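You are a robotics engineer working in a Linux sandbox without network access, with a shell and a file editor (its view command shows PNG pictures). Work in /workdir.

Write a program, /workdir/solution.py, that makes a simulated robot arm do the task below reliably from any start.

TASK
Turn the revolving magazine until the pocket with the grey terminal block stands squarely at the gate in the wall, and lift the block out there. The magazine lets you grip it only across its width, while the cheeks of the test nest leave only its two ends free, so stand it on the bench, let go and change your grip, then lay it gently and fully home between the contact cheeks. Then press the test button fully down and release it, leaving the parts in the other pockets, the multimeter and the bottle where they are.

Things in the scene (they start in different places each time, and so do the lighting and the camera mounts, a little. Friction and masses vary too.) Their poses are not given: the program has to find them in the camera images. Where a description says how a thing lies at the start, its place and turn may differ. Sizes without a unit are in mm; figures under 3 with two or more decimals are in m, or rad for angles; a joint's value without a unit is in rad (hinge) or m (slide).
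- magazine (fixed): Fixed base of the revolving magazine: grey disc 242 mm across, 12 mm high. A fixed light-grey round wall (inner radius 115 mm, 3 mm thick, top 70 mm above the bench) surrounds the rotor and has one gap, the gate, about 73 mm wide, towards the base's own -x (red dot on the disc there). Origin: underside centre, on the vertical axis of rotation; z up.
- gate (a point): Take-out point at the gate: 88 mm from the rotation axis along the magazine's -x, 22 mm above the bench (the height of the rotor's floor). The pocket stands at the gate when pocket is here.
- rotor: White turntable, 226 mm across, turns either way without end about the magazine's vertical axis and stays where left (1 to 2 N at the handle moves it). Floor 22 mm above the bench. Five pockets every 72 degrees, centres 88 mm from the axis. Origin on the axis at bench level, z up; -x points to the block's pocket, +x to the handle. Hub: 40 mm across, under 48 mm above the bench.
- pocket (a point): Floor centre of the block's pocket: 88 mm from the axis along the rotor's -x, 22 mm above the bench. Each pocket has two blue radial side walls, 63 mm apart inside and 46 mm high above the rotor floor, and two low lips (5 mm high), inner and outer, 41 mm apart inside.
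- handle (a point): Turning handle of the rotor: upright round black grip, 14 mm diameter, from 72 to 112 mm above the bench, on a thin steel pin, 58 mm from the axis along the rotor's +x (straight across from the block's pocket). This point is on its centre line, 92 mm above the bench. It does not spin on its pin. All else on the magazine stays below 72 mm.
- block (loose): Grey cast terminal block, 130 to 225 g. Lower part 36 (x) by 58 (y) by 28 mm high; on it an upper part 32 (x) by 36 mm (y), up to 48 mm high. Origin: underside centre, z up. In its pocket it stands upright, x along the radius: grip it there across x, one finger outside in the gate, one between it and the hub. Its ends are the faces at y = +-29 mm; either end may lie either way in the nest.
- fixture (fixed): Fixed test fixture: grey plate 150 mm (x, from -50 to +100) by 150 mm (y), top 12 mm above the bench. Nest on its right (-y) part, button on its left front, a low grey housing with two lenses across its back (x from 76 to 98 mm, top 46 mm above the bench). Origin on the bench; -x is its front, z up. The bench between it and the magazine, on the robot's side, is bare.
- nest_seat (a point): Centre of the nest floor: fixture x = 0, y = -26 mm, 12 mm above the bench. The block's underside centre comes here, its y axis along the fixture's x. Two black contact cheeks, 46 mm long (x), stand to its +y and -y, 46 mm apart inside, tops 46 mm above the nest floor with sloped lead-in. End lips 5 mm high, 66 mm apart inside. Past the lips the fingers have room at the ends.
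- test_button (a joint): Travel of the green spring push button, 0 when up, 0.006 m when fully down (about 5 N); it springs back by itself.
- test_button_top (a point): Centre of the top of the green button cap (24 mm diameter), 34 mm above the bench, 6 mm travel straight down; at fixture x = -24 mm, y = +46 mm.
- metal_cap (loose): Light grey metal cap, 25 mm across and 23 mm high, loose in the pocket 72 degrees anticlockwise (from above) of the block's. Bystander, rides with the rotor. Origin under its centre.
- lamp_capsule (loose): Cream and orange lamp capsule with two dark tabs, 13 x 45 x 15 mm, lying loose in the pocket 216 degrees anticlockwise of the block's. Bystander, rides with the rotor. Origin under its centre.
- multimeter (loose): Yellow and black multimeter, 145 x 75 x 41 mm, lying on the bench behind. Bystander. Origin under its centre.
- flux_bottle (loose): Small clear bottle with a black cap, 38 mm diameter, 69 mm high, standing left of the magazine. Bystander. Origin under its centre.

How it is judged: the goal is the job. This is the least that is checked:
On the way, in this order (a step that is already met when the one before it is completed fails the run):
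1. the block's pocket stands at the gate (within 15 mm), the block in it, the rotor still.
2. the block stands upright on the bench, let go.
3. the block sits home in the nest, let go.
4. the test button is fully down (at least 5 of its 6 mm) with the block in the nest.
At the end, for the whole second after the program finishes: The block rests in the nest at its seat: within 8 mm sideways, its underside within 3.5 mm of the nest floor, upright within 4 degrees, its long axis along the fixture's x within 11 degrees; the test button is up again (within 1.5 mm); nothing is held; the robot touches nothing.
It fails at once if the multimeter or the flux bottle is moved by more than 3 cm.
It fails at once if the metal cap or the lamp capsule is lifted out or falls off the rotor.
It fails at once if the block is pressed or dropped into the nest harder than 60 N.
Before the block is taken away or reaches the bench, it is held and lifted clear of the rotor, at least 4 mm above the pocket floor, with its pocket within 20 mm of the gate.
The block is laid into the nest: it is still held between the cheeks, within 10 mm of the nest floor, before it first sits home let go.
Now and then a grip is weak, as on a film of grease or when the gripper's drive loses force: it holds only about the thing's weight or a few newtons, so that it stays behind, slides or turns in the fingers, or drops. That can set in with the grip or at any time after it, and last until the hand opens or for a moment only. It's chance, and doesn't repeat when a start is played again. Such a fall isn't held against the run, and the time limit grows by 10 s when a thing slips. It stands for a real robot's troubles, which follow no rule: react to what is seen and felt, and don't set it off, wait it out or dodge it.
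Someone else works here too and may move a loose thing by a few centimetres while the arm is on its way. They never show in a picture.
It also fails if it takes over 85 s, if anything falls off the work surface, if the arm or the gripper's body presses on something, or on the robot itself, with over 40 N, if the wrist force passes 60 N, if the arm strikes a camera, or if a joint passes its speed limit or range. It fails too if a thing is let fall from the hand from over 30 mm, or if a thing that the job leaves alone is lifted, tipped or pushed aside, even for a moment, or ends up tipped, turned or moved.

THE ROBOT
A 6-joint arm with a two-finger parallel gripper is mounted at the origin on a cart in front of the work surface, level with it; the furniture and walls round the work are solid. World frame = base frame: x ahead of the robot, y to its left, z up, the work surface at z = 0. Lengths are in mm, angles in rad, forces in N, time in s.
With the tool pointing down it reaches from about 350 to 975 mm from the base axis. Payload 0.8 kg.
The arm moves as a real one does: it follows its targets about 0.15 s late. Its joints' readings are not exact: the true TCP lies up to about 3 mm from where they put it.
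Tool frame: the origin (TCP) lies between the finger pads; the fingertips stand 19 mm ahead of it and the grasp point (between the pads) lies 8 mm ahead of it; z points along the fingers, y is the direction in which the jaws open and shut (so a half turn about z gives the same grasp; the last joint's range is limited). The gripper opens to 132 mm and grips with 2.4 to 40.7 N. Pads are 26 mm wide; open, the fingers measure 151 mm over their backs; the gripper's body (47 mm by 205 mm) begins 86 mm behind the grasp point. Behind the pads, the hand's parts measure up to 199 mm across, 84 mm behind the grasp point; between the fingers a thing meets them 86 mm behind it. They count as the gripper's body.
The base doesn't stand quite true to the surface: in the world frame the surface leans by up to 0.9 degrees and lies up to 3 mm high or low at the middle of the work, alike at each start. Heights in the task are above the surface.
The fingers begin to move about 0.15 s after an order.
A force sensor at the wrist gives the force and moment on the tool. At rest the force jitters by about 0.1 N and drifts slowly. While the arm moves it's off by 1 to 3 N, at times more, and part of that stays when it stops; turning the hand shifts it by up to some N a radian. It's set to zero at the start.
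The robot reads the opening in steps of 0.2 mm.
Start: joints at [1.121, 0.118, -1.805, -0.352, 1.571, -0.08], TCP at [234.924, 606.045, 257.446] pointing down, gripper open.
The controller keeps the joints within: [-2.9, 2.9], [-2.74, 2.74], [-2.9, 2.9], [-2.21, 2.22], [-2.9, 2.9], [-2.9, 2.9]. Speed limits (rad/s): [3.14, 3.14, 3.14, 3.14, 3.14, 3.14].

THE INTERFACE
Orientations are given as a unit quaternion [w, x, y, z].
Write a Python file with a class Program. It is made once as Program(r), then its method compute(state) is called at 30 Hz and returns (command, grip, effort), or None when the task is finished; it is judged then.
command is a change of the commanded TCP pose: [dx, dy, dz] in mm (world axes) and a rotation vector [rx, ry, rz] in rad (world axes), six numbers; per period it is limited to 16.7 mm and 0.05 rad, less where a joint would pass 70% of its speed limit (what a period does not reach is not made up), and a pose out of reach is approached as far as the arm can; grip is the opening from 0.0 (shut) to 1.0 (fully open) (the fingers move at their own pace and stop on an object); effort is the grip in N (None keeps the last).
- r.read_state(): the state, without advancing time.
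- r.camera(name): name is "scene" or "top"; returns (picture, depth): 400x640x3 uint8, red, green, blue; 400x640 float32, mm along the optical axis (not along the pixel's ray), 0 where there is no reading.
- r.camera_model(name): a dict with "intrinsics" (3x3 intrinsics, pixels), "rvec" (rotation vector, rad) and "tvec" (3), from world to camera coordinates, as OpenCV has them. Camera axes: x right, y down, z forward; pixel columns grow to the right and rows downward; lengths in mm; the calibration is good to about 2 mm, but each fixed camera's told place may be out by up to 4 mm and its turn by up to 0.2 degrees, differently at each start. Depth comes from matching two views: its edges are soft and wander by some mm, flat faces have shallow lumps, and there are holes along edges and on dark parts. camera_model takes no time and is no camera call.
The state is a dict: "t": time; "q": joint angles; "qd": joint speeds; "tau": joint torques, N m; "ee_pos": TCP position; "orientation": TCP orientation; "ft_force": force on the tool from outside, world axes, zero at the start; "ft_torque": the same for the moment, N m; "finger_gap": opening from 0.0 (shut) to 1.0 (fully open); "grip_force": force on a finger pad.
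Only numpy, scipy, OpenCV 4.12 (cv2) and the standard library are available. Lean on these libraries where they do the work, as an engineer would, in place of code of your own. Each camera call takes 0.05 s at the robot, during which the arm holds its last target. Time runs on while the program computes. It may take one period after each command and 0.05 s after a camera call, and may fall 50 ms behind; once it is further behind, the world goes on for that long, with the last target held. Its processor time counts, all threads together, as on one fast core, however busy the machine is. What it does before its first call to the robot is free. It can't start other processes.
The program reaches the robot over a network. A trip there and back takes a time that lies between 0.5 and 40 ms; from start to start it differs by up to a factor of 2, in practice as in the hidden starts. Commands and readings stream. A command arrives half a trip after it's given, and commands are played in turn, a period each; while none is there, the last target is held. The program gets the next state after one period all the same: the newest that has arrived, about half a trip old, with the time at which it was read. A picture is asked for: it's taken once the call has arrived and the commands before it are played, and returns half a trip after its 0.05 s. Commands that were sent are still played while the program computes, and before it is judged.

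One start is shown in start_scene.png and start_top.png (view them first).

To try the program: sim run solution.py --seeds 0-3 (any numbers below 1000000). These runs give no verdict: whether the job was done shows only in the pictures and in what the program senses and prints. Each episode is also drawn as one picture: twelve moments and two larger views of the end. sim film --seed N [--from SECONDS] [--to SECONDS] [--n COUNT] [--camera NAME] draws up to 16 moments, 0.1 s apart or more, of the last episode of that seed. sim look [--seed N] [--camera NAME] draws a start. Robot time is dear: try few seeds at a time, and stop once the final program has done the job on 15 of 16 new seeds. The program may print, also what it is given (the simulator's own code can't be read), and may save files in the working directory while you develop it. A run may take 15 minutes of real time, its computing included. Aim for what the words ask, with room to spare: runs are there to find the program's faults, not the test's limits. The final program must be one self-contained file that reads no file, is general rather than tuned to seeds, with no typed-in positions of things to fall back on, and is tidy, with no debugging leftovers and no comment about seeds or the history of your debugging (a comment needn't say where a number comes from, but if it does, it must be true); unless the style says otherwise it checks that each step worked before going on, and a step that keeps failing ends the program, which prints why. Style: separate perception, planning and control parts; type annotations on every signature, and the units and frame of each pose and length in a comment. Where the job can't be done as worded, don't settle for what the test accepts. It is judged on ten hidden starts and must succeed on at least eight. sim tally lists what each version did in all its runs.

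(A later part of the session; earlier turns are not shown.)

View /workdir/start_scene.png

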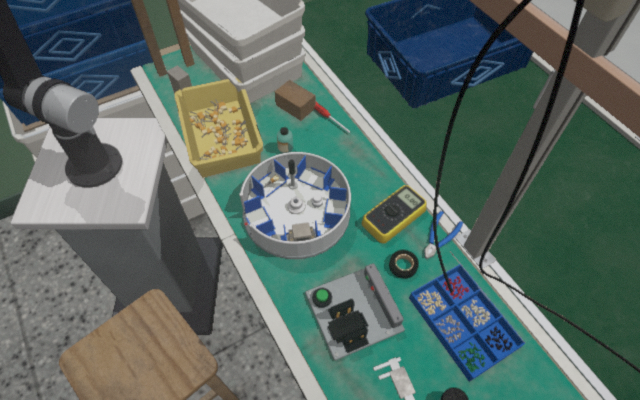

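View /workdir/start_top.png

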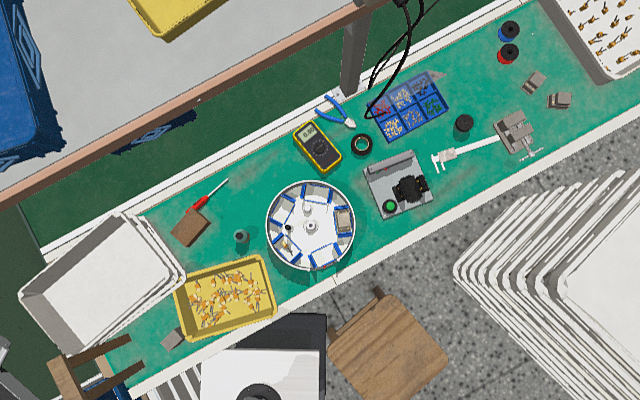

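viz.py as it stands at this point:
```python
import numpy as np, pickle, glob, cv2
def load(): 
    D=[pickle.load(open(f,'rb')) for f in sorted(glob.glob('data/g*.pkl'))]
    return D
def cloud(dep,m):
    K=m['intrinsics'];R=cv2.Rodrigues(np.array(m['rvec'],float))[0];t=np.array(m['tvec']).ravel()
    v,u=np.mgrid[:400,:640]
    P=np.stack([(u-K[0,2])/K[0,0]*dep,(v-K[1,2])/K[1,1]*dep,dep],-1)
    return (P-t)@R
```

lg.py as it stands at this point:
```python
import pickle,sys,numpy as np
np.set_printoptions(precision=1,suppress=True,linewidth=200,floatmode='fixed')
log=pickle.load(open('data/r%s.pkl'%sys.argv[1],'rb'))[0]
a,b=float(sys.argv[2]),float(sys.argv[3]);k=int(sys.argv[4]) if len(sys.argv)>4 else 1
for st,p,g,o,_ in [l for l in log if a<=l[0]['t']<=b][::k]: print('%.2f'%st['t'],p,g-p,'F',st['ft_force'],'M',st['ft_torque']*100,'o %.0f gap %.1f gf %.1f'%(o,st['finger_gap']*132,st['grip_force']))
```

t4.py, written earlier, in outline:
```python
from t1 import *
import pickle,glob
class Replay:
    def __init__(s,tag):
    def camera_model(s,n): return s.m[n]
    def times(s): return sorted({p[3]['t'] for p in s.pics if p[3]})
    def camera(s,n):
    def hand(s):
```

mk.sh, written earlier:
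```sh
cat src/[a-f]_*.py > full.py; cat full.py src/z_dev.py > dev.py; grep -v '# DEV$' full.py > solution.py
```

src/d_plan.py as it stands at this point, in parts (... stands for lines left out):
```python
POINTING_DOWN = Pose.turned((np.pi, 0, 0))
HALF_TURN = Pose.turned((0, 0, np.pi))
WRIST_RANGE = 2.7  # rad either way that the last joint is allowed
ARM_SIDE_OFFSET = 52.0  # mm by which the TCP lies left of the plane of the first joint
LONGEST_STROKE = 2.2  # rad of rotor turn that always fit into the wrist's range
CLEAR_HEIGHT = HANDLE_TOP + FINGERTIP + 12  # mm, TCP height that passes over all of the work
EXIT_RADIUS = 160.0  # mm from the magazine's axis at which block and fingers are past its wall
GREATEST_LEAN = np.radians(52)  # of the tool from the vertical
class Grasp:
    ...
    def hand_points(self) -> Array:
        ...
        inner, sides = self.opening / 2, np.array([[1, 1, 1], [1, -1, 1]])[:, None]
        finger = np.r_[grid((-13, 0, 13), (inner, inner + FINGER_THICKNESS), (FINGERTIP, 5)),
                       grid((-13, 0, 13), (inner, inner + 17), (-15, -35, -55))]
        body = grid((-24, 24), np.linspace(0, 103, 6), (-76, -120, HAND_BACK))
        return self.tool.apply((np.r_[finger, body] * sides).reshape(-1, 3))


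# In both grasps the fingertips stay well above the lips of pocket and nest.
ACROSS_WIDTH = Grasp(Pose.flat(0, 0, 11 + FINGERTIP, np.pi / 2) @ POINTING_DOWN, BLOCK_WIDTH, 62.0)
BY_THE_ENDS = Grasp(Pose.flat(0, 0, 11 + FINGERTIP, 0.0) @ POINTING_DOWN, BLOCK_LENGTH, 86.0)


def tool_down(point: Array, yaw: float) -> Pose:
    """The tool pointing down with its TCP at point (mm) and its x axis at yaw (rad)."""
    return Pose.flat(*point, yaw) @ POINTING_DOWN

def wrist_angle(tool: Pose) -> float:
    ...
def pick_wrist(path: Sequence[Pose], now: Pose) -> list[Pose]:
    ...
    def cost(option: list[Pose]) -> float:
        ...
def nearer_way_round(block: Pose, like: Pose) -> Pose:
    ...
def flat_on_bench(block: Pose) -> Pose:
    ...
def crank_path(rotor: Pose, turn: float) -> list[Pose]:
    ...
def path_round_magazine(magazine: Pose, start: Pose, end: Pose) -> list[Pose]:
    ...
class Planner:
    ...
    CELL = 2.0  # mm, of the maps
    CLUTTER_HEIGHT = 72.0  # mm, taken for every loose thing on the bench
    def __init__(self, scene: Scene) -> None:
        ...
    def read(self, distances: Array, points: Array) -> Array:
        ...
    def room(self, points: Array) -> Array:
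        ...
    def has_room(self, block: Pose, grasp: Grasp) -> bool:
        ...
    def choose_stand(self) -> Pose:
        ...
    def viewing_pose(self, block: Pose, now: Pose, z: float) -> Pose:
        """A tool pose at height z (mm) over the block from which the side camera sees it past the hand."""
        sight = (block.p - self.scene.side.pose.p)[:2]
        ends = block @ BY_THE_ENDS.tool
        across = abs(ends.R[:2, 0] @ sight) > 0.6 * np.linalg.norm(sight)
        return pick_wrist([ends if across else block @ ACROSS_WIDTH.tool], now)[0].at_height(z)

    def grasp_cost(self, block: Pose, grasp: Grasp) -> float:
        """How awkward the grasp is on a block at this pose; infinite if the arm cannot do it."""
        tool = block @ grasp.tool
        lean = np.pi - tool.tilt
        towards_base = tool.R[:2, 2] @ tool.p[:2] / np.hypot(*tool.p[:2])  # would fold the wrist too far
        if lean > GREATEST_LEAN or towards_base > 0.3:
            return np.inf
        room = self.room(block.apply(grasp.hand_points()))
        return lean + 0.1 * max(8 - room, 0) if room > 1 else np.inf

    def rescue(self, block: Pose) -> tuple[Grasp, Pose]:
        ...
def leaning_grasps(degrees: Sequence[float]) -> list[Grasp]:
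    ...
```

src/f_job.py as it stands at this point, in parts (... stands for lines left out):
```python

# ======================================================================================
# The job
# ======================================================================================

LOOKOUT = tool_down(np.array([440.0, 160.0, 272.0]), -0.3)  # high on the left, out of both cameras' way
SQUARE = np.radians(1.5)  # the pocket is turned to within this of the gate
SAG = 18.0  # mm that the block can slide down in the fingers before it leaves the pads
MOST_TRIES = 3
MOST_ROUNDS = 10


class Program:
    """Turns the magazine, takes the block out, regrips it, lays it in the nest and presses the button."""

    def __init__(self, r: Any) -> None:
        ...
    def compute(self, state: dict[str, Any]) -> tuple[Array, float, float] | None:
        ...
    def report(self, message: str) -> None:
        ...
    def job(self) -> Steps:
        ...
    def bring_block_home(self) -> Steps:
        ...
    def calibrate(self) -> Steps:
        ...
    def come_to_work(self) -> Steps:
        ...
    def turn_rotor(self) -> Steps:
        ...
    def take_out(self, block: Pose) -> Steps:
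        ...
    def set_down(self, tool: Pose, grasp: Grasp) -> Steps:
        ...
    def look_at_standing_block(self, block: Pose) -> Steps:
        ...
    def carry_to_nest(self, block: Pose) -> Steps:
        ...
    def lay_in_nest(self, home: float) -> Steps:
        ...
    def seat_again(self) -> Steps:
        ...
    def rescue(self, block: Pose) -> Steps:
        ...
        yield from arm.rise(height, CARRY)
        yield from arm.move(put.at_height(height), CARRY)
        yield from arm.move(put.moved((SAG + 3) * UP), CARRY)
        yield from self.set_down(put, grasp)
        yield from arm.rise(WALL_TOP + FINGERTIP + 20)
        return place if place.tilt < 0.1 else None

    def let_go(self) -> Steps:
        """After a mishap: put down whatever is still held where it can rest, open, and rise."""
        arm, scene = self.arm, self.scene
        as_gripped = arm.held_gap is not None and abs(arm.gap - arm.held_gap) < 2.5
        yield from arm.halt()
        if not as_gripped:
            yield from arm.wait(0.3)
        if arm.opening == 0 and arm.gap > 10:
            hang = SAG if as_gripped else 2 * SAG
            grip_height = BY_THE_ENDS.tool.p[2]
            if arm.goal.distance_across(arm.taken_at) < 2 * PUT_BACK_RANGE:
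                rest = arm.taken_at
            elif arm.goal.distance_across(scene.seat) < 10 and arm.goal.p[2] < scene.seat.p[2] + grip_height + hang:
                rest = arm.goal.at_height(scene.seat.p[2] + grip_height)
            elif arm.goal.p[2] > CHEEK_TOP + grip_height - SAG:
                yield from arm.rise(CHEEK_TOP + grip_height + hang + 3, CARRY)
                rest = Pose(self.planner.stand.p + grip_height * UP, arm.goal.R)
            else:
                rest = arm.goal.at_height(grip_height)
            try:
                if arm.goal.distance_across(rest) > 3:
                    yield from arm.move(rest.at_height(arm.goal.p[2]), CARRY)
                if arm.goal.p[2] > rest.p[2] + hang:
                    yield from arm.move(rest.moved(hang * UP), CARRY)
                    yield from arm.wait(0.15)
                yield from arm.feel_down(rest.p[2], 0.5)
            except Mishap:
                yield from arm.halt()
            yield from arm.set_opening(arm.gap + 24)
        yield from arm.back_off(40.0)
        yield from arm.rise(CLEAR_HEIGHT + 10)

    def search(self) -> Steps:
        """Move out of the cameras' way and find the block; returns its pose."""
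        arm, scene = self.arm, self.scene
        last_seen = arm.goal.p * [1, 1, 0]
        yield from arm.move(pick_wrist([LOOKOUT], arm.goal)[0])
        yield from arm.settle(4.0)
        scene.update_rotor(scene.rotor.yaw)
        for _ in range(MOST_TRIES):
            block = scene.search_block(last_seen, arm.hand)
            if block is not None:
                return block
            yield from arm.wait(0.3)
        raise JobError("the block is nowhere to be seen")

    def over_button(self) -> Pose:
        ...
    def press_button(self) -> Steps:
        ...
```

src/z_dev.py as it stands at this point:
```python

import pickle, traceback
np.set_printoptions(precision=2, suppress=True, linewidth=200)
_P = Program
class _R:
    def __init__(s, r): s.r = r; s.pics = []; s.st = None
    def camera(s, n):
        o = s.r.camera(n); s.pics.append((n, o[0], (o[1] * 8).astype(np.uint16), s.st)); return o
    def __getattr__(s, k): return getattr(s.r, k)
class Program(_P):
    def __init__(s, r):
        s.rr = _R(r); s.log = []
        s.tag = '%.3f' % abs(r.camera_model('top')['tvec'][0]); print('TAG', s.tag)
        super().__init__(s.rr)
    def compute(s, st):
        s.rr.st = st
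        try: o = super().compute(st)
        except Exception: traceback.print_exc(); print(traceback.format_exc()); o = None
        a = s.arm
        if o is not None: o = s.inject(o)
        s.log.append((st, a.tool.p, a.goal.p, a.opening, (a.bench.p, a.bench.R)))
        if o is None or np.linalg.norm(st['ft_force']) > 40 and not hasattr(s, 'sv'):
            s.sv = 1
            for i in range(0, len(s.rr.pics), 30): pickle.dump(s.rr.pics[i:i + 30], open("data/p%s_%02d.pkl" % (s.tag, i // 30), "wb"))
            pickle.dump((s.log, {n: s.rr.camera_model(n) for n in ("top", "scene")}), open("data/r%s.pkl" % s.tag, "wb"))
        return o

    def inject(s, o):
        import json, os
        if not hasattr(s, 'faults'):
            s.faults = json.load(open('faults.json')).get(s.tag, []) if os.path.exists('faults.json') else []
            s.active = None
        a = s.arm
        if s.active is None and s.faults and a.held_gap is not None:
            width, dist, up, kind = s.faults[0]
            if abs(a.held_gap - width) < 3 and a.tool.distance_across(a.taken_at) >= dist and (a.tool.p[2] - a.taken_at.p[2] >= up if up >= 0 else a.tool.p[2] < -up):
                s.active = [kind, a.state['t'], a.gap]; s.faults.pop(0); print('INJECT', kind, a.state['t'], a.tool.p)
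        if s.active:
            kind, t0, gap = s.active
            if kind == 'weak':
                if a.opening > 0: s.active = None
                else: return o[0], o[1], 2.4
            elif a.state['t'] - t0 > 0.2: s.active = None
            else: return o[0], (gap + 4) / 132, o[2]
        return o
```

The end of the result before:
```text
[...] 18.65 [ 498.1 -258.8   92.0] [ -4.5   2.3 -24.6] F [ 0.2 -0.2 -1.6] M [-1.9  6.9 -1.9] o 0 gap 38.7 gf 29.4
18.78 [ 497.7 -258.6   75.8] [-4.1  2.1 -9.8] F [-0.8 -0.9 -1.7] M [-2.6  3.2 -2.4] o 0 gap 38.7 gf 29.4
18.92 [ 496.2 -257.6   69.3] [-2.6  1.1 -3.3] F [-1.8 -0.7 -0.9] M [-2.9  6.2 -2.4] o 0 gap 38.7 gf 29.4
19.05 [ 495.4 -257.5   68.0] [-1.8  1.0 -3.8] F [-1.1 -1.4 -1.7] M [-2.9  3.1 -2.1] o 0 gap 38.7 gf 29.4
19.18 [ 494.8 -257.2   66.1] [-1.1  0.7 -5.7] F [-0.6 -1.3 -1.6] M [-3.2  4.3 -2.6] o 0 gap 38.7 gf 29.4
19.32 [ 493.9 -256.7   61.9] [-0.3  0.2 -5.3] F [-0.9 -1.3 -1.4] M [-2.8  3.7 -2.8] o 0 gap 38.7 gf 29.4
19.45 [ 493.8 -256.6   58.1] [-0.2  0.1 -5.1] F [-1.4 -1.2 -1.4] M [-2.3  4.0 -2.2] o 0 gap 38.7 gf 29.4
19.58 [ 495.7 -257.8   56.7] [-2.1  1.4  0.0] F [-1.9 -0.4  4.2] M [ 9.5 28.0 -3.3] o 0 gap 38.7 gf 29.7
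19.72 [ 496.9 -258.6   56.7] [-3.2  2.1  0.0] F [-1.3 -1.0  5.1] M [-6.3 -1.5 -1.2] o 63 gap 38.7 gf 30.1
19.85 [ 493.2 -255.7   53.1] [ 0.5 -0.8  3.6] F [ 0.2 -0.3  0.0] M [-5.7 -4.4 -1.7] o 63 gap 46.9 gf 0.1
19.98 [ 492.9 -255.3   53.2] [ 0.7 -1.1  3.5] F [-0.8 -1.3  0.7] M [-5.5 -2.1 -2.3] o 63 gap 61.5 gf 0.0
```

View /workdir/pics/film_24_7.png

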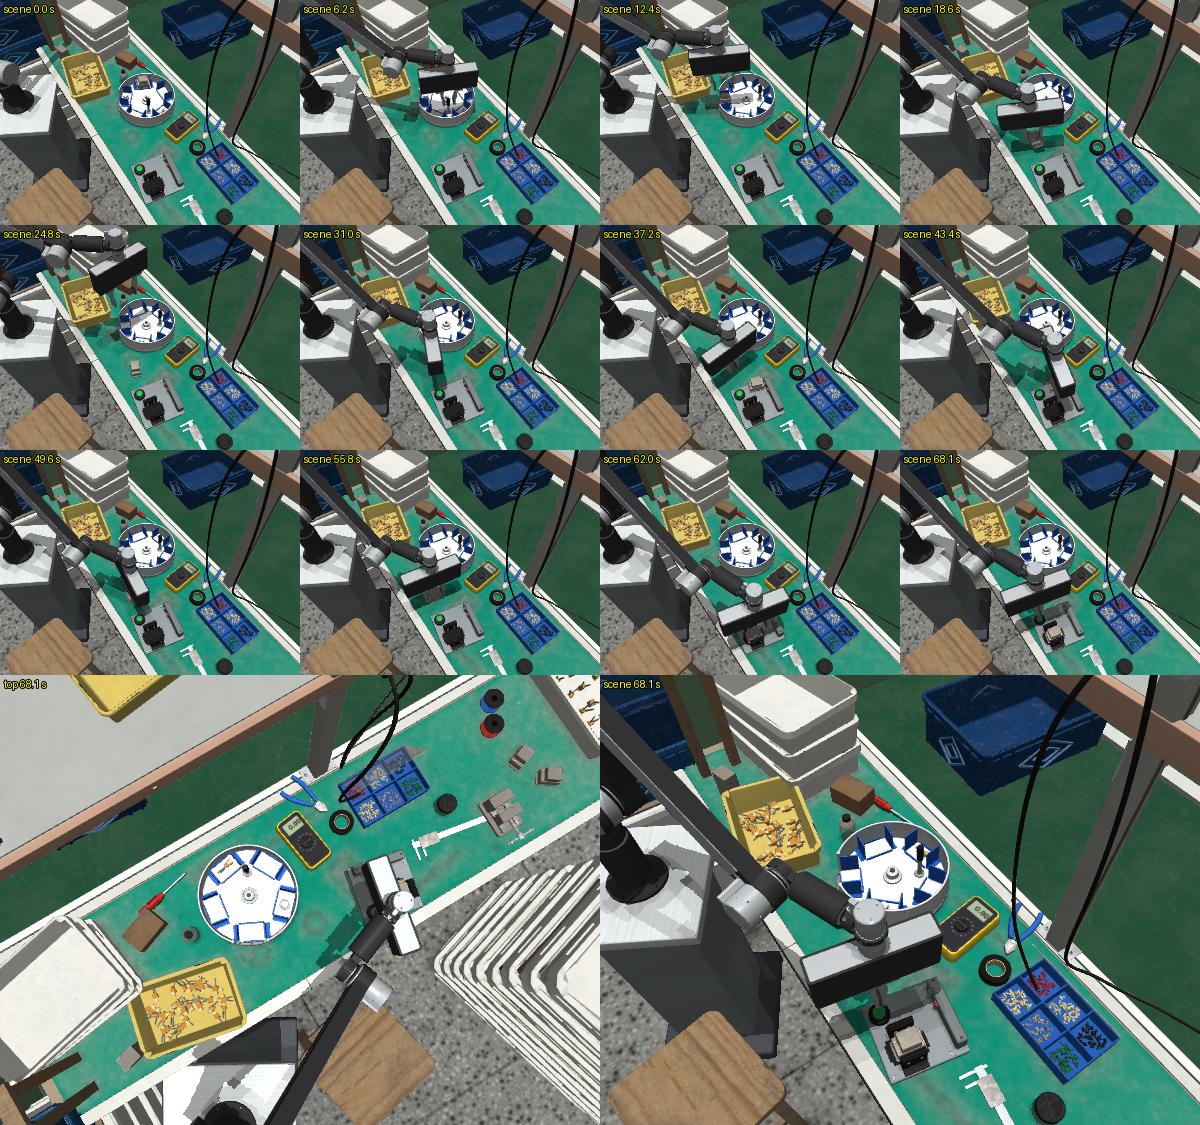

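```bash
cd /workdir; python3 - <<'E'
s=open('src/d_plan.py').read()
s=s.replace('''    def grasp_cost(''','''    def refuge(self, tool: Pose, taken_at: Pose, hang: float) -> tuple[Pose, float]:
        """Where to put down a block that may hang lower by hang (mm) than it was gripped.

        Returns the tool pose at which it would rest had it not slid, and the TCP height (mm) of the way there.
        """
        scene, z = self.scene, tool.p[2]
        in_nest = scene.seat.p[2] + GRIP_HEIGHT
        radius = tool.distance_across(scene.magazine)
        if tool.distance_across(taken_at) < 28:
            return taken_at, z
        if tool.distance_across(scene.seat) < 10 and z < in_nest + hang:
            return tool.at_height(in_nest), z
        if radius < EXIT_RADIUS - 8 and z < WALL_TOP + FINGERTIP:
            outside = scene.magazine.p + (tool.p - scene.magazine.p) * EXIT_RADIUS / radius
            return Pose(outside, tool.R).at_height(GRIP_HEIGHT), z + hang - SAG
        if self.room(tool.at_height(0).p + ring(32, 11, 12)) > 3:
            return tool.at_height(GRIP_HEIGHT), z
        return Pose(self.stand.p + GRIP_HEIGHT * UP, tool.R), max(z, WALL_TOP + GRIP_HEIGHT + hang)

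    def grasp_cost(''')
s=s.replace("Pose.flat(0, 0, 11 + FINGERTIP,","Pose.flat(0, 0, GRIP_HEIGHT,")
s=s.replace("# In both grasps the fingertips stay well above the lips of pocket and nest.\n","GRIP_HEIGHT = 11 + FINGERTIP  # mm, TCP over the block's underside: the tips stay above all lips\nSAG = 18.0  # mm that the block can slide down in the fingers before it leaves the pads\n")
open('src/d_plan.py','w').write(s)
s=open('src/f_job.py').read()
s=s.replace("SAG = 18.0  # mm that the block can slide down in the fingers before it leaves the pads\n","")
a=s.index("    def let_go");b=s.index("    def search")
s=s[:a]+'''    def let_go(self) -> Steps:
        """After a mishap: put down whatever is still held where it can rest, open, and rise."""
        arm = self.arm
        as_gripped = arm.held_gap is not None and abs(arm.gap - arm.held_gap) < 2.5
        yield from arm.halt()
        if not as_gripped:
            yield from arm.wait(0.3)
        if arm.opening == 0 and arm.gap > 10:
            hang = SAG if as_gripped else 2 * SAG
            rest, z = self.planner.refuge(arm.goal, arm.taken_at, hang)
            try:
                yield from arm.rise(z, CARRY)
                if arm.goal.distance_across(rest) > 5:
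                    yield from arm.move(rest.at_height(z), CARRY)
                if z > rest.p[2] + hang:
                    yield from arm.move(rest.moved(hang * UP), CARRY)
                    yield from arm.wait(0.15)
                yield from arm.feel_down(rest.p[2], 0.5)
            except Mishap:
                yield from arm.halt()
            yield from arm.set_opening(arm.gap + 20)
        if np.pi - arm.goal.tilt > 0.1:
            yield from arm.back_off(40.0)
        yield from arm.rise(CLEAR_HEIGHT + 10)

'''+s[b:]
open('src/f_job.py','w').write(s)
s=open('src/z_dev.py').read()
s=s.replace("a.state['t'] - t0 > 0.2","a.state['t'] - t0 > 0.25").replace("(gap + 4)","(gap + 6)")
open('src/z_dev.py','w').write(s)
E
sh mk.sh; rm data/[rp]1*.pkl
python3 - <<'E'
from viz import *
d=load()[0];P=cloud(np.mean([b for a,b in d['top']],0),d['top_m'])[np.all([b>0 for a,b in d['top']],0)]
for x in range(600,100,-100): print(x,[int(np.percentile(np.r_[P[(abs(P[:,0]-x)<50)&(abs(P[:,1]-y)<50),2],-999],98)) for y in range(-200,-900,-100)])
E
echo '{"150.445":[[58,95,0,"drop"]],"136.986":[[58,50,0,"drop"]],"145.521":[[36,10,0,"drop"]],"145.942":[[58,125,0,"drop"]]}' > faults.json; sim run dev.py --seeds 1,2,4,5
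```

```text
600 [48, 47, 48, 11, 11, 10, 25]
500 [70, 33, 54, 8, 7, -740, 278]
400 [40, 9, 11, -736, -742, 277, 276]
300 [7, -739, -304, -743, -744, 278, 278]
200 [-649, -300, -300, -299, -743, -741, 278]
seed 1: ran (36.55 s, 0.49 s of it while the program computed)
  peaks (forces smoothed over 0.04 s; joint_speed as a share of its limit): {'wrist_N': 4.42, 'joint_speed': 0.51}
  printed:
    TAG 150.445
    stand [ 430.65 -198.45    0.  ] 110.67287292461835 34.18123009942007 30.703977674246637
      hand [-0.77  4.41  0.81]
      gate error 1.1999999999999509
      gate error 0.7999999999998993
     12.5 s  the pocket stands at the gate
      touch 0.5302938195241289
     20.6 s  the block is set on the bench
      hand [-0.03 -0.57  0.01]
      standing 433 0.24 0.81 [ 2.42 -2.47  0.  ] -0.011
     22.6 s  the block stands on the bench
    INJECT drop 26.65 [ 490.9  -282.42  107.15]
     26.9 s  the block slipped out of its grip
      search 792 0.24 [ 493.95 -268.15   16.54] tilt 90.4 yaw 4.8 []
     34.5 s  giving up: the block lies where the hand cannot get at it
seed 2: ran (47.39 s, 0.66 s of it while the program computed)
  peaks (forces smoothed over 0.04 s; joint_speed as a share of its limit): {'wrist_N': 6.08, 'joint_speed': 0.44}
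  printed:
    TAG 136.986
    stand [ 428.96 -219.28    0.  ] 27.793841785383254 25.023164509454773 28.463761089935225
      hand [4.77 1.04 2.34]
      gate error 1.1999999999999509
      gate error 1.1999999999999253
     12.7 s  the pocket stands at the gate
      touch 0.7594143061760867
     20.4 s  the block is set on the bench
      hand [-0.07 -0.43 -0.37]
      standing 402 0.16 0.94 [ 2.79 -1.9   0.  ] -0.013
     21.0 s  the block stands on the bench
     25.2 s  the grip is weak
      search 565 0.18 [ 431.7  -219.93   -1.89] tilt 2.1 yaw 23.2 []
      hand [ 0.1  -0.01  0.19]
      standing 375 0.22 0.94 [ 0.26 -0.53  0.  ] 0.048
     32.4 s  the block stands on the bench
    INJECT drop 37.8167 [ 466.98 -261.41  106.41]
     38.0 s  the block slipped out of its grip
      search 644 0.23 [ 515.9  -226.36   46.82] tilt 174.0 yaw -31.3 []
     45.3 s  giving up: the block lies where the hand cannot get at it
seed 4: ran (59.32 s, 0.45 s of it while the program computed)
  peaks (forces smoothed over 0.04 s; joint_speed as a share of its limit): {'wrist_N': 18.18, 'joint_speed': 0.42}
  printed:
    TAG 145.521
    stand [ 422.02 -186.78    0.  ] 106.90455154773976 33.735335389270745 31.56771178855182
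      hand [-2.19  1.57  2.94]
      gate error 2.3999999999999524
      gate error -2.0000000000000284
      gate error -3.2000000000000552
      gate error -2.400000000000054
      gate error 3.1999999999999535
      gate error -0.400000000000026
      gate error -2.000000000000079
     23.4 s  the pocket stands at the gate
    INJECT drop 26.7083 [493.76 -59.93  74.18]
     26.9 s  the block slipped out of its grip
      search 643 0.24 [455.54 -56.84   5.16] tilt 15.6 yaw -4.5 []
     32.3 s  setting the block upright
      rescue 58.0 15.59566251385565 0.0
      touch 1.0514959205323926
      hand [-0.13  0.17 -0.44]
      standing 406 0.26 0.79 [ 1.35 -2.89  0.  ] 0.02
     44.2 s  the block stands on the bench
      near 414 0.14 [ 0.58 -0.47 -0.37] [-3.76  1.2  -0.52]
      touch 0.8783574343419147
      near 515 0.27 [-3.24 -2.65 -0.08] [-0.44  7.55 -3.65]
     54.2 s  the block is home
      button -0.7077858586152601
     58.0 s  the button was fully down
     58.0 s  done
seed 5: ran (62.84 s, 0.53 s of it while the program computed)
  peaks (forces smoothed over 0.04 s; joint_speed as a share of its limit): {'wrist_N': 14.72, 'joint_speed': 0.53}
  printed:
    TAG 145.942
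    stand [ 496.35 -235.49    0.  ] 104.195366144795 30.32884374691622 68.87160431479158
      hand [0.85 0.7  1.44]
      gate error 0.3999999999999497
      gate error 0.39999999999989877
     12.5 s  the pocket stands at the gate
      touch 0.4300752158497545
     20.5 s  the block is set on the bench
      hand [ 0.3  -0.1  -0.68]
      standing 504 0.16 0.79 [-0.4  -3.27  0.  ] -0.009
     22.4 s  the block stands on the bench
    INJECT drop 26.5917 [ 544.24 -354.34  107.56]
     26.8 s  the block slipped out of its grip
      search 1006 0.26 [ 549.17 -391.4    40.41] tilt 47.2 yaw 111.9 [array([-3.76, 10.19, 21.69])]
     34.7 s  setting the block upright
      rescue 58.0 47.157268477577844 0.0
      touch 0.835688041154171
      hand [-0.17  0.06 -0.45]
      standing 474 0.22 0.83 [ 1.   -2.47  0.  ] -0.042
     47.2 s  the block stands on the bench
      near 360 0.18 [ 0.87  0.95 -1.81] [ 6.11 -2.57  1.78]
      touch 0.6330682646637911
      near 630 0.21 [-3.12 -1.66 -0.88] [-1.38  6.71  0.03]
     57.0 s  the block is home
      button -1.4205628873363594
     61.5 s  the button was fully down
     61.5 s  done
seed 1 drawn, picture: /workdir/pics/film_28_1.png
seed 2 drawn, picture: /workdir/pics/film_28_2.png
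seed 4 drawn, picture: /workdir/pics/film_28_4.png
seed 5 drawn, picture: /workdir/pics/film_28_5.png
4 run
```

```bash
cd /workdir; python3 lg.py 145.521 7.5 14 3; python3 lg.py 145.521 16 21.5 3; cat > t8.py <<'E'
from t4 import *
row=[]
for tag in ('150.445','136.986'):
    r=Replay(tag);s=Scene(r);T=r.times();s.rotor=s.magazine;p=Planner(s);r.t=T[-1]
    b=s.search_block(np.array([490,-270,0.]),r.hand());row+=[show(s.top.take(3),b),show(s.side.take(3),b)]
    try: g,pl=p.rescue(b);print(g.width,g.opening,np.degrees([np.pi-(b@g.tool).tilt,np.pi-(pl@g.tool).tilt,pl.tilt]))
    except JobError as e: print(e)
cv2.imwrite('pics/t.png',np.hstack(row))
r=Replay('145.521');s=Scene(r)
for t in r.times()[2:9]:
    r.t=t;h=r.hand();d=h.tool.p-s.magazine.p;print(t,np.degrees([rotor_yaw(s.side.take(1),s.magazine.p,s.magazine.yaw,.3)-s.magazine.yaw,np.arctan2(d[1],d[0])-s.magazine.yaw]))
E
python3 t8.py
```

View /workdir/pics/t.png

```text
7.51 [601.0  -3.7 102.1] [ 1.9 -0.5 -0.1] F [0.8 0.1 0.0] M [ 0.5 -1.4  0.7] o 15 gap 14.8 gf 0.0
7.61 [601.1  -3.7 101.5] [ 6.5 -1.5  0.5] F [0.7 0.3 0.5] M [ 0.6 -1.4  1.6] o 15 gap 14.8 gf 0.0
7.71 [600.6  -3.6  98.5] [12.4 -3.3  3.5] F [1.7 0.0 1.1] M [-1.1 -8.1  1.4] o 15 gap 14.8 gf 0.2
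7.81 [602.1  -3.8  96.1] [16.1 -5.3  5.9] F [-4.2  0.3  4.2] M [  8.9 102.0   0.6] o 15 gap 14.8 gf 2.4
7.91 [607.8  -4.9  96.3] [15.5 -7.0  5.7] F [0.4 1.7 0.5] M [0.3 3.4 0.6] o 15 gap 14.8 gf 0.1
8.01 [612.8  -6.5  96.2] [15.3 -8.7  5.8] F [-1.5  1.2  1.6] M [ 2.6 33.5  0.3] o 15 gap 14.8 gf 0.8
8.11 [617.9  -8.6  96.3] [ 14.5 -10.2   5.7] F [-1.9  0.3  0.8] M [ 3.3 31.9  1.1] o 15 gap 14.8 gf 0.7
8.21 [622.7 -11.2  96.3] [ 13.7 -11.8   5.7] F [-0.4  0.0  1.3] M [ 5.1 28.6 -0.0] o 15 gap 14.8 gf 0.6
8.31 [627.0 -13.7  96.0] [ 13.0 -13.7   6.0] F [-0.2  1.3  1.2] M [ 4.2 23.0  0.3] o 15 gap 14.8 gf 0.5
8.41 [630.8 -16.5  95.8] [ 12.3 -15.8   6.2] F [-3.3  1.1  0.9] M [12.7 33.8  0.1] o 15 gap 14.8 gf 0.8
8.51 [634.5 -19.4  95.7] [ 11.2 -18.0   6.3] F [-2.4  1.3 -0.2] M [ 7.9 21.0  0.4] o 15 gap 14.8 gf 0.5
8.61 [637.5 -21.9  95.4] [ 10.3 -20.8   6.6] F [-1.0  0.9 -0.2] M [11.9 19.0 -0.5] o 15 gap 14.8 gf 0.4
8.71 [640.3 -25.4  95.4] [  9.1 -22.8   6.6] F [-0.3  3.1 -0.1] M [27.5 11.5 -2.1] o 15 gap 14.8 gf 0.7
8.81 [642.8 -29.4  95.4] [  7.6 -24.4   6.6] F [ 0.8  2.9 -0.5] M [34.5 -6.2 -3.8] o 15 gap 14.8 gf 0.8
8.91 [644.7 -33.2  95.4] [  6.1 -26.2   6.6] F [ 1.6  4.3 -1.3] M [ 46.2 -20.4  -2.6] o 15 gap 14.8 gf 1.1
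9.01 [646.2 -37.1  95.5] [  4.6 -26.1   6.5] F [ 1.8  4.0 -1.5] M [ 56.0 -31.3  -4.4] o 15 gap 14.8 gf 1.3
9.11 [647.3 -41.8  96.0] [  3.4 -22.6   6.0] F [ 2.6  3.8 -0.2] M [ 55.7 -41.2  -4.1] o 15 gap 14.8 gf 1.4
9.21 [647.8 -46.9  96.7] [  3.0 -17.5   5.3] F [2.2 3.7 0.4] M [ 37.8 -32.2  -3.6] o 15 gap 14.8 gf 1.0
9.31 [647.8 -51.2  97.2] [  3.0 -13.2   4.8] F [ 1.5  3.1 -0.2] M [ 28.6 -22.3  -2.2] o 15 gap 14.8 gf 0.7
9.41 [648.1 -54.7  97.8] [ 2.7 -9.7  4.2] F [ 1.5  3.8 -1.2] M [ 35.8 -19.1  -2.4] o 15 gap 14.8 gf 0.9
9.51 [648.5 -58.4  98.6] [ 2.3 -6.0  3.4] F [ 1.1  3.0 -1.4] M [ 35.1 -13.2  -2.1] o 15 gap 14.8 gf 0.9
9.61 [648.9 -62.4  99.5] [ 1.9 -2.0  2.5] F [ 0.8  2.2 -1.2] M [26.2 -0.9 -0.9] o 15 gap 14.8 gf 0.6
9.71 [649.5 -65.7 100.6] [1.3 1.3 1.4] F [-0.0  1.8  0.1] M [15.3  5.6 -1.1] o 15 gap 14.8 gf 0.3
9.81 [650.3 -67.1 101.7] [0.4 2.7 0.3] F [ 0.6  1.4 -0.1] M [12.2  3.1 -0.6] o 15 gap 14.8 gf 0.2
9.91 [650.4 -67.1 101.7] [0.3 2.8 0.3] F [ 0.1  1.7 -0.1] M [12.2  5.8 -1.2] o 15 gap 14.8 gf 0.2
10.01 [650.6 -67.2 101.8] [0.2 2.8 0.2] F [ 0.4  1.7 -0.1] M [10.3  3.1 -1.2] o 15 gap 14.8 gf 0.2
10.11 [650.7 -67.2 102.0] [0.1 2.8 0.0] F [ 0.3  1.8 -0.3] M [ 9.0  1.7 -1.1] o 15 gap 14.8 gf 0.1
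10.28 [650.9 -67.2 102.1] [-0.1  2.9 -0.1] F [ 0.1  1.8 -0.0] M [ 7.5  2.0 -1.2] o 15 gap 14.8 gf 0.1
10.38 [650.9 -67.2 102.2] [-0.1  3.8 -0.2] F [ 0.1  1.6 -0.0] M [ 6.7  1.2 -1.3] o 15 gap 14.8 gf 0.1
10.47 [651.0 -67.2 102.2] [-0.2  4.9 -0.2] F [0.1 1.5 0.3] M [ 4.7  0.9 -0.9] o 15 gap 14.8 gf 0.0
10.57 [651.0 -67.1 102.3] [-0.2  5.2 -0.3] F [ 0.3  1.6 -0.1] M [ 4.5 -0.6 -0.8] o 15 gap 14.8 gf 0.0
10.68 [651.1 -66.9 102.3] [-0.2  4.9 -0.3] F [0.3 1.5 0.2] M [ 3.8 -0.8 -1.5] o 15 gap 14.8 gf 0.0
10.78 [651.1 -66.5 102.3] [-0.3  4.5 -0.3] F [-0.0  1.1 -0.3] M [ 3.5  0.6 -1.4] o 15 gap 14.8 gf 0.0
10.88 [651.0 -66.5 102.3] [-0.2  4.5 -0.3] F [0.1 1.5 0.0] M [ 3.8  0.1 -1.2] o 15 gap 14.8 gf 0.0
10.97 [651.0 -66.5 102.2] [-0.1  4.5 -0.2] F [0.4 1.8 0.0] M [ 4.5  0.5 -1.2] o 15 gap 14.8 gf 0.0
11.07 [651.0 -66.4 102.2] [-0.1  4.5 -0.2] F [0.4 1.5 0.3] M [-2.4 -0.1 -1.7] o 15 gap 14.8 gf 0.2
11.18 [651.0 -66.6 102.2] [-0.1  4.6 -0.2] F [0.4 1.5 0.3] M [ 5.3 -0.6 -2.4] o 15 gap 14.8 gf 0.0
11.28 [650.9 -66.3 102.2] [-0.0  4.4 -0.2] F [0.2 1.3 0.1] M [-13.9   1.7  -1.7] o 15 gap 14.8 gf 0.8
11.38 [650.9 -66.2 102.2] [-0.0  4.2 -0.2] F [-0.1  0.4 -0.0] M [-22.3  -1.9  -1.7] o 15 gap 14.8 gf 0.7
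11.47 [651.1 -65.0 102.2] [-0.3  3.1 -0.2] F [ 1.1  0.2 -0.6] M [-24.4  -7.4  -0.5] o 15 gap 14.8 gf 0.8
11.57 [651.4 -63.1 102.2] [-0.6  1.1 -0.2] F [ 0.9  0.2 -1.2] M [-19.9 -11.0  -0.8] o 15 gap 14.8 gf 0.6
11.74 [651.7 -60.9 102.3] [-0.8 -1.3 -0.3] F [ 1.1  0.8 -0.2] M [-10.0  -7.4  -1.0] o 15 gap 14.8 gf 0.4
11.84 [651.7 -60.9 102.3] [-0.9 -2.3 -0.3] F [ 1.2  0.6 -0.3] M [-11.8  -9.5  -0.1] o 15 gap 14.8 gf 0.4
11.94 [651.7 -60.9 102.3] [-0.9 -3.0 -0.3] F [ 1.3  0.4 -0.1] M [-11.7 -13.2   0.6] o 15 gap 14.8 gf 0.4
12.04 [651.8 -60.9 102.3] [-1.0 -3.1 -0.3] F [ 1.2  0.3 -0.5] M [-12.1 -14.6  -0.4] o 15 gap 14.8 gf 0.4
12.14 [651.8 -60.9 102.3] [-1.0 -3.1 -0.3] F [ 1.2  0.7 -0.3] M [ -9.9 -12.8  -0.4] o 15 gap 14.8 gf 0.4
12.24 [651.7 -60.9 102.4] [-0.9 -3.0 -0.4] F [ 0.9  1.6 -0.1] M [-2.0 -6.8 -1.3] o 15 gap 14.8 gf 0.2
12.34 [651.5 -61.0 102.1] [-0.7 -3.0 -0.1] F [0.6 1.7 0.6] M [ 5.1 -0.5 -1.6] o 15 gap 14.8 gf 0.0
12.44 [651.4 -61.5 102.0] [-0.6 -2.5 -0.0] F [ 0.1  1.7 -0.2] M [ 5.0  0.7 -1.2] o 15 gap 14.8 gf 0.0
12.54 [651.5 -61.5 102.1] [-0.7 -2.5 -0.1] F [ 0.6  1.4 -0.0] M [ 5.1 -1.3 -0.8] o 15 gap 14.8 gf 0.0
12.64 [651.4 -61.6 102.0] [-0.6 -2.3 -0.0] F [0.3 2.2 0.2] M [10.8  0.5 -1.7] o 15 gap 14.8 gf 0.0
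12.74 [651.4 -61.7 102.1] [-0.6 -2.3 -0.1] F [0.2 1.9 0.1] M [10.9 -3.4 -2.0] o 15 gap 14.8 gf 0.1
12.84 [651.4 -61.6 102.1] [-0.6 -2.4 -0.1] F [0.5 1.3 0.2] M [ 3.6 -1.4 -0.8] o 15 gap 14.8 gf 0.0
12.94 [651.4 -61.6 102.1] [-0.6 -2.4 -0.1] F [0.1 1.5 0.1] M [ 6.7 -0.3 -0.8] o 15 gap 14.8 gf 0.0
13.04 [651.4 -61.7 102.1] [-0.6 -2.3 -0.1] F [0.3 1.7 0.3] M [12.5  1.7 -1.6] o 36 gap 14.8 gf 0.3
13.21 [651.3 -61.5 102.1] [-0.5 -2.5 -0.1] F [0.7 1.9 0.5] M [ 5.5 -1.5 -2.1] o 36 gap 14.8 gf 0.0
13.31 [650.6 -61.9 101.4] [ 0.2 -2.1  0.6] F [0.3 2.1 0.6] M [ 5.2 -0.1 -0.7] o 36 gap 17.1 gf 0.0
13.41 [650.5 -63.4 101.4] [ 0.3 -0.5  0.6] F [0.3 1.9 0.1] M [ 4.8  0.5 -1.4] o 36 gap 31.7 gf 0.0
13.51 [650.3 -64.6 101.4] [0.5 0.6 0.7] F [0.2 1.4 0.0] M [ 3.4 -0.1 -0.6] o 36 gap 35.5 gf 0.0
13.61 [650.3 -65.6 101.5] [0.5 1.6 2.4] F [ 0.6  1.7 -0.1] M [ 4.0 -1.5 -0.9] o 36 gap 35.9 gf 0.0
13.71 [650.2 -66.3 102.2] [0.6 2.4 9.5] F [ 0.3  1.9 -0.2] M [ 5.6 -1.1 -1.5] o 36 gap 35.9 gf 0.0
13.81 [649.2 -67.0 104.5] [ 1.6  3.0 20.3] F [ 1.0  1.0 -0.4] M [ 2.8 -3.4 -0.3] o 36 gap 35.9 gf 0.0
13.91 [646.1 -67.5 110.1] [ 4.7  3.5 26.6] F [ 0.6  1.8 -0.7] M [ 4.1 -1.8 -0.6] o 36 gap 35.9 gf 0.0
16.01 [651.1 -60.7 102.3] [-0.2 -0.4 -0.3] F [0.2 1.3 0.3] M [ 4.0 -0.1 -0.9] o 15 gap 17.1 gf 0.0
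16.11 [651.0 -60.8 102.1] [-0.1 -0.5 -0.1] F [0.2 1.4 0.2] M [ 2.9  0.8 -1.1] o 15 gap 15.0 gf 0.1
16.21 [651.0 -60.9 102.1] [-0.1 -1.6 -0.1] F [-0.4  1.4  0.2] M [ 2.3  0.2 -1.3] o 15 gap 14.8 gf 0.0
16.31 [651.0 -60.9 102.1] [-0.2 -3.1 -0.1] F [ 0.0  0.9 -0.1] M [ 2.8  0.7 -0.8] o 15 gap 14.8 gf 0.0
16.41 [650.9 -61.1 101.9] [-0.2 -3.2  0.1] F [-0.0  1.7  0.3] M [ 5.0  1.0 -1.5] o 15 gap 14.8 gf 0.0
16.51 [650.9 -61.7 101.8] [-0.1 -2.7  0.2] F [0.3 2.4 0.4] M [15.1  2.9 -1.2] o 15 gap 14.8 gf 0.2
16.61 [650.8 -61.6 101.8] [-0.1 -2.8  0.2] F [0.8 1.7 0.1] M [10.0  1.3 -1.1] o 15 gap 14.8 gf 0.1
16.71 [650.9 -61.3 101.8] [-0.1 -3.1  0.2] F [0.7 1.6 0.2] M [ 5.6 -2.3 -1.2] o 15 gap 14.8 gf 0.0
16.81 [650.8 -61.6 101.8] [-0.1 -2.7  0.2] F [0.2 1.6 0.4] M [10.1  1.8 -1.7] o 15 gap 14.8 gf 0.2
16.91 [650.8 -61.7 101.8] [-0.0 -2.7  0.2] F [-0.0  1.6  0.4] M [12.6  4.0 -1.0] o 15 gap 14.8 gf 0.2
17.01 [650.8 -61.5 101.8] [-0.1 -2.8  0.2] F [0.1 1.4 0.3] M [ 4.2  0.6 -0.8] o 15 gap 14.8 gf 0.0
17.11 [650.8 -61.6 101.8] [-0.1 -2.8  0.2] F [-0.0  1.9  0.2] M [10.4  1.5 -0.9] o 15 gap 14.8 gf 0.0
17.21 [650.8 -61.7 101.8] [-0.1 -2.7  0.2] F [-0.1  2.1  0.6] M [18.2  3.8 -1.5] o 15 gap 14.8 gf 0.4
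17.31 [650.8 -61.8 101.8] [-0.1 -2.6  0.2] F [-0.2  2.6  0.6] M [26.7  5.0 -1.1] o 15 gap 14.8 gf 0.6
17.41 [650.9 -62.2 101.8] [-0.1 -2.2  0.2] F [0.6 2.4 0.1] M [25.5 -4.4 -1.4] o 15 gap 14.8 gf 0.6
17.57 [650.9 -63.0 101.8] [-0.1 -1.7  0.2] F [ 1.7  2.8 -0.3] M [ 23.8 -17.2  -1.2] o 15 gap 14.8 gf 0.5
17.68 [650.8 -63.2 101.8] [-0.2 -2.6  0.2] F [ 1.6  2.8 -0.2] M [ 24.5 -15.3  -1.4] o 15 gap 14.8 gf 0.6
17.77 [650.8 -63.4 101.8] [-0.2 -3.3  0.2] F [ 1.8  3.0 -0.3] M [ 30.7 -16.1  -1.8] o 15 gap 14.8 gf 0.7
17.88 [650.8 -64.4 101.8] [-0.2 -2.5  0.2] F [ 1.2  3.1 -0.9] M [ 32.6 -24.1  -2.4] o 15 gap 14.8 gf 0.8
17.98 [650.8 -66.1 101.8] [-0.2 -0.7  0.2] F [ 1.9  2.7 -0.3] M [ 26.0 -27.5  -1.8] o 15 gap 14.8 gf 0.7
18.07 [650.6 -67.6 101.9] [0.0 0.8 0.1] F [1.4 2.0 0.3] M [ 18.9 -18.3  -1.4] o 15 gap 14.8 gf 0.4
18.18 [650.5 -68.1 101.9] [0.1 1.2 0.1] F [1.5 1.9 0.3] M [ 17.7 -16.9  -1.3] o 15 gap 14.8 gf 0.4
18.27 [650.5 -68.0 101.9] [0.1 1.2 0.1] F [1.5 2.0 0.3] M [ 17.7 -16.5  -1.3] o 15 gap 14.8 gf 0.4
18.38 [650.4 -68.0 101.9] [0.2 1.2 0.1] F [1.5 1.8 0.3] M [ 15.7 -13.2  -1.3] o 15 gap 14.8 gf 0.3
18.48 [650.4 -68.0 101.8] [0.2 1.2 0.2] F [1.2 2.0 0.6] M [ 13.9 -11.4  -1.4] o 15 gap 14.8 gf 0.3
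18.57 [650.2 -68.0 101.6] [0.4 1.2 0.4] F [0.9 1.5 0.3] M [11.2 -8.4 -1.7] o 15 gap 14.8 gf 0.2
18.68 [650.2 -68.0 101.6] [0.4 1.2 0.4] F [0.8 1.4 0.4] M [ 9.0 -7.7 -1.3] o 15 gap 14.8 gf 0.2
18.77 [650.1 -68.0 101.5] [0.5 1.2 0.5] F [0.7 1.5 0.4] M [ 8.9 -3.7 -0.3] o 15 gap 14.8 gf 0.1
18.88 [650.1 -68.0 101.5] [0.5 1.2 0.5] F [0.6 1.5 0.5] M [ 7.2 -3.2 -1.1] o 15 gap 14.8 gf 0.1
19.04 [650.0 -67.9 101.4] [0.7 1.9 0.6] F [0.4 1.2 0.5] M [ 4.1 -1.8 -0.6] o 15 gap 14.8 gf 0.0
19.14 [650.0 -67.9 101.4] [0.8 3.5 0.6] F [0.5 1.4 0.2] M [ 3.0 -0.3 -1.9] o 15 gap 14.8 gf 0.0
19.24 [650.0 -67.8 101.4] [0.8 4.2 0.6] F [-0.0  1.7  0.1] M [ 4.6 -0.1 -1.3] o 15 gap 14.8 gf 0.0
19.34 [650.0 -67.5 101.4] [0.8 3.9 0.6] F [0.5 1.5 0.5] M [ 3.8 -0.0 -0.9] o 15 gap 14.8 gf 0.0
19.44 [650.0 -67.3 101.4] [0.8 3.7 0.6] F [-0.1  1.5  0.2] M [ 3.6 -0.5 -1.0] o 15 gap 14.8 gf 0.0
19.54 [650.0 -67.3 101.4] [0.9 3.8 0.6] F [0.4 1.7 0.3] M [ 4.3 -1.4 -0.8] o 15 gap 14.8 gf 0.0
19.64 [649.9 -67.3 101.4] [0.9 3.7 0.6] F [0.5 1.8 0.1] M [ 4.8 -0.6 -0.5] o 15 gap 14.8 gf 0.0
19.74 [649.9 -67.3 101.4] [0.9 3.7 0.6] F [-0.0  1.4  0.0] M [-0.5  1.9 -1.4] o 15 gap 14.8 gf 0.2
19.84 [650.0 -67.5 101.4] [0.8 4.0 0.6] F [0.2 1.2 0.3] M [ 4.1 -0.0 -0.9] o 15 gap 14.8 gf 0.0
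19.94 [650.0 -67.2 101.4] [0.9 3.6 0.6] F [ 0.4  1.3 -0.1] M [-7.7  0.4 -1.8] o 15 gap 14.8 gf 0.4
20.04 [650.0 -67.1 101.4] [0.9 3.5 0.6] F [ 0.7  0.3 -0.5] M [-19.3  -1.2  -0.3] o 15 gap 14.8 gf 0.7
20.14 [650.1 -66.5 101.4] [0.7 2.9 0.6] F [ 0.7  0.5 -0.4] M [-22.9  -6.2  -0.4] o 15 gap 14.8 gf 0.7
20.24 [650.4 -65.0 101.5] [0.4 1.4 0.5] F [ 1.1  0.3 -0.4] M [-21.2 -13.4  -0.5] o 15 gap 14.8 gf 0.7
20.41 [650.7 -62.8 101.5] [ 0.2 -0.8  0.5] F [ 1.3  0.8 -0.2] M [-11.7 -10.3   0.3] o 36 gap 14.8 gf 0.4
20.51 [650.7 -62.6 101.5] [ 0.1 -1.0  0.5] F [ 1.2  0.9 -0.2] M [-12.7 -12.7  -0.2] o 36 gap 14.8 gf 0.4
20.61 [651.0 -60.4 101.5] [-0.1 -3.2  0.5] F [0.3 1.4 0.4] M [ 4.7 -1.3 -0.4] o 36 gap 21.8 gf 0.0
20.71 [651.1 -58.5 101.4] [-0.3 -5.1  0.6] F [0.1 1.4 0.3] M [ 4.5 -0.0 -1.2] o 36 gap 33.8 gf 0.0
20.81 [651.2 -58.5 101.5] [-0.4 -5.1  0.7] F [-0.0  1.1  0.3] M [ 2.2  0.2 -1.0] o 36 gap 35.7 gf 0.0
20.91 [651.0 -59.2 101.5] [-0.2 -4.4  4.2] F [-0.1  1.3  0.2] M [ 3.5  0.8 -1.3] o 36 gap 35.9 gf 0.0
21.01 [651.0 -59.4 101.5] [-0.2 -4.1 14.2] F [-0.3  1.7 -0.1] M [ 4.7  0.5 -1.7] o 36 gap 35.9 gf 0.0
21.11 [648.1 -59.9 102.4] [ 2.7 -3.7 26.9] F [-0.5  1.6 -0.8] M [ 4.3  2.9 -1.1] o 36 gap 35.9 gf 0.0
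21.21 [648.6 -60.9 113.3] [ 2.2 -2.6 26.0] F [ 0.4  1.4 -0.7] M [ 2.5  0.1 -0.8] o 36 gap 35.9 gf 0.0
21.31 [651.7 -61.4 129.9] [-0.9 -2.2 12.9] F [1.2 2.3 0.8] M [ 4.7 -1.8 -0.9] o 36 gap 35.9 gf 0.0
21.41 [652.3 -61.7 139.9] [-1.5 -1.9  3.1] F [0.9 1.5 0.6] M [ 4.6 -1.9 -1.1] o 62 gap 35.9 gf 0.0
stand [ 430.6 -198.5    0. ] 110.67490717441929 34.17758308870139 30.70111706782262
  search 780 0.24 [ 494.  -268.2   16.4] tilt 89.8 yaw 14.2 []
the block lies where the hand cannot get at it
stand [ 429.  -219.3    0. ] 27.792272863123266 25.016591132874794 28.45671900978098
  search 642 0.22 [ 515.4 -226.2   46.5] tilt 174.4 yaw -29.2 []
the block lies where the hand cannot get at it
10.175 [-2.4 -2.7]
11.6083 [2. 2.]
13.0417 [3.2 2.7]
17.4417 [2.4 2. ]
18.875 [-3.2 -3.6]
20.3083 [0.4 0.5]
23.375 [  2.  180.5]
```

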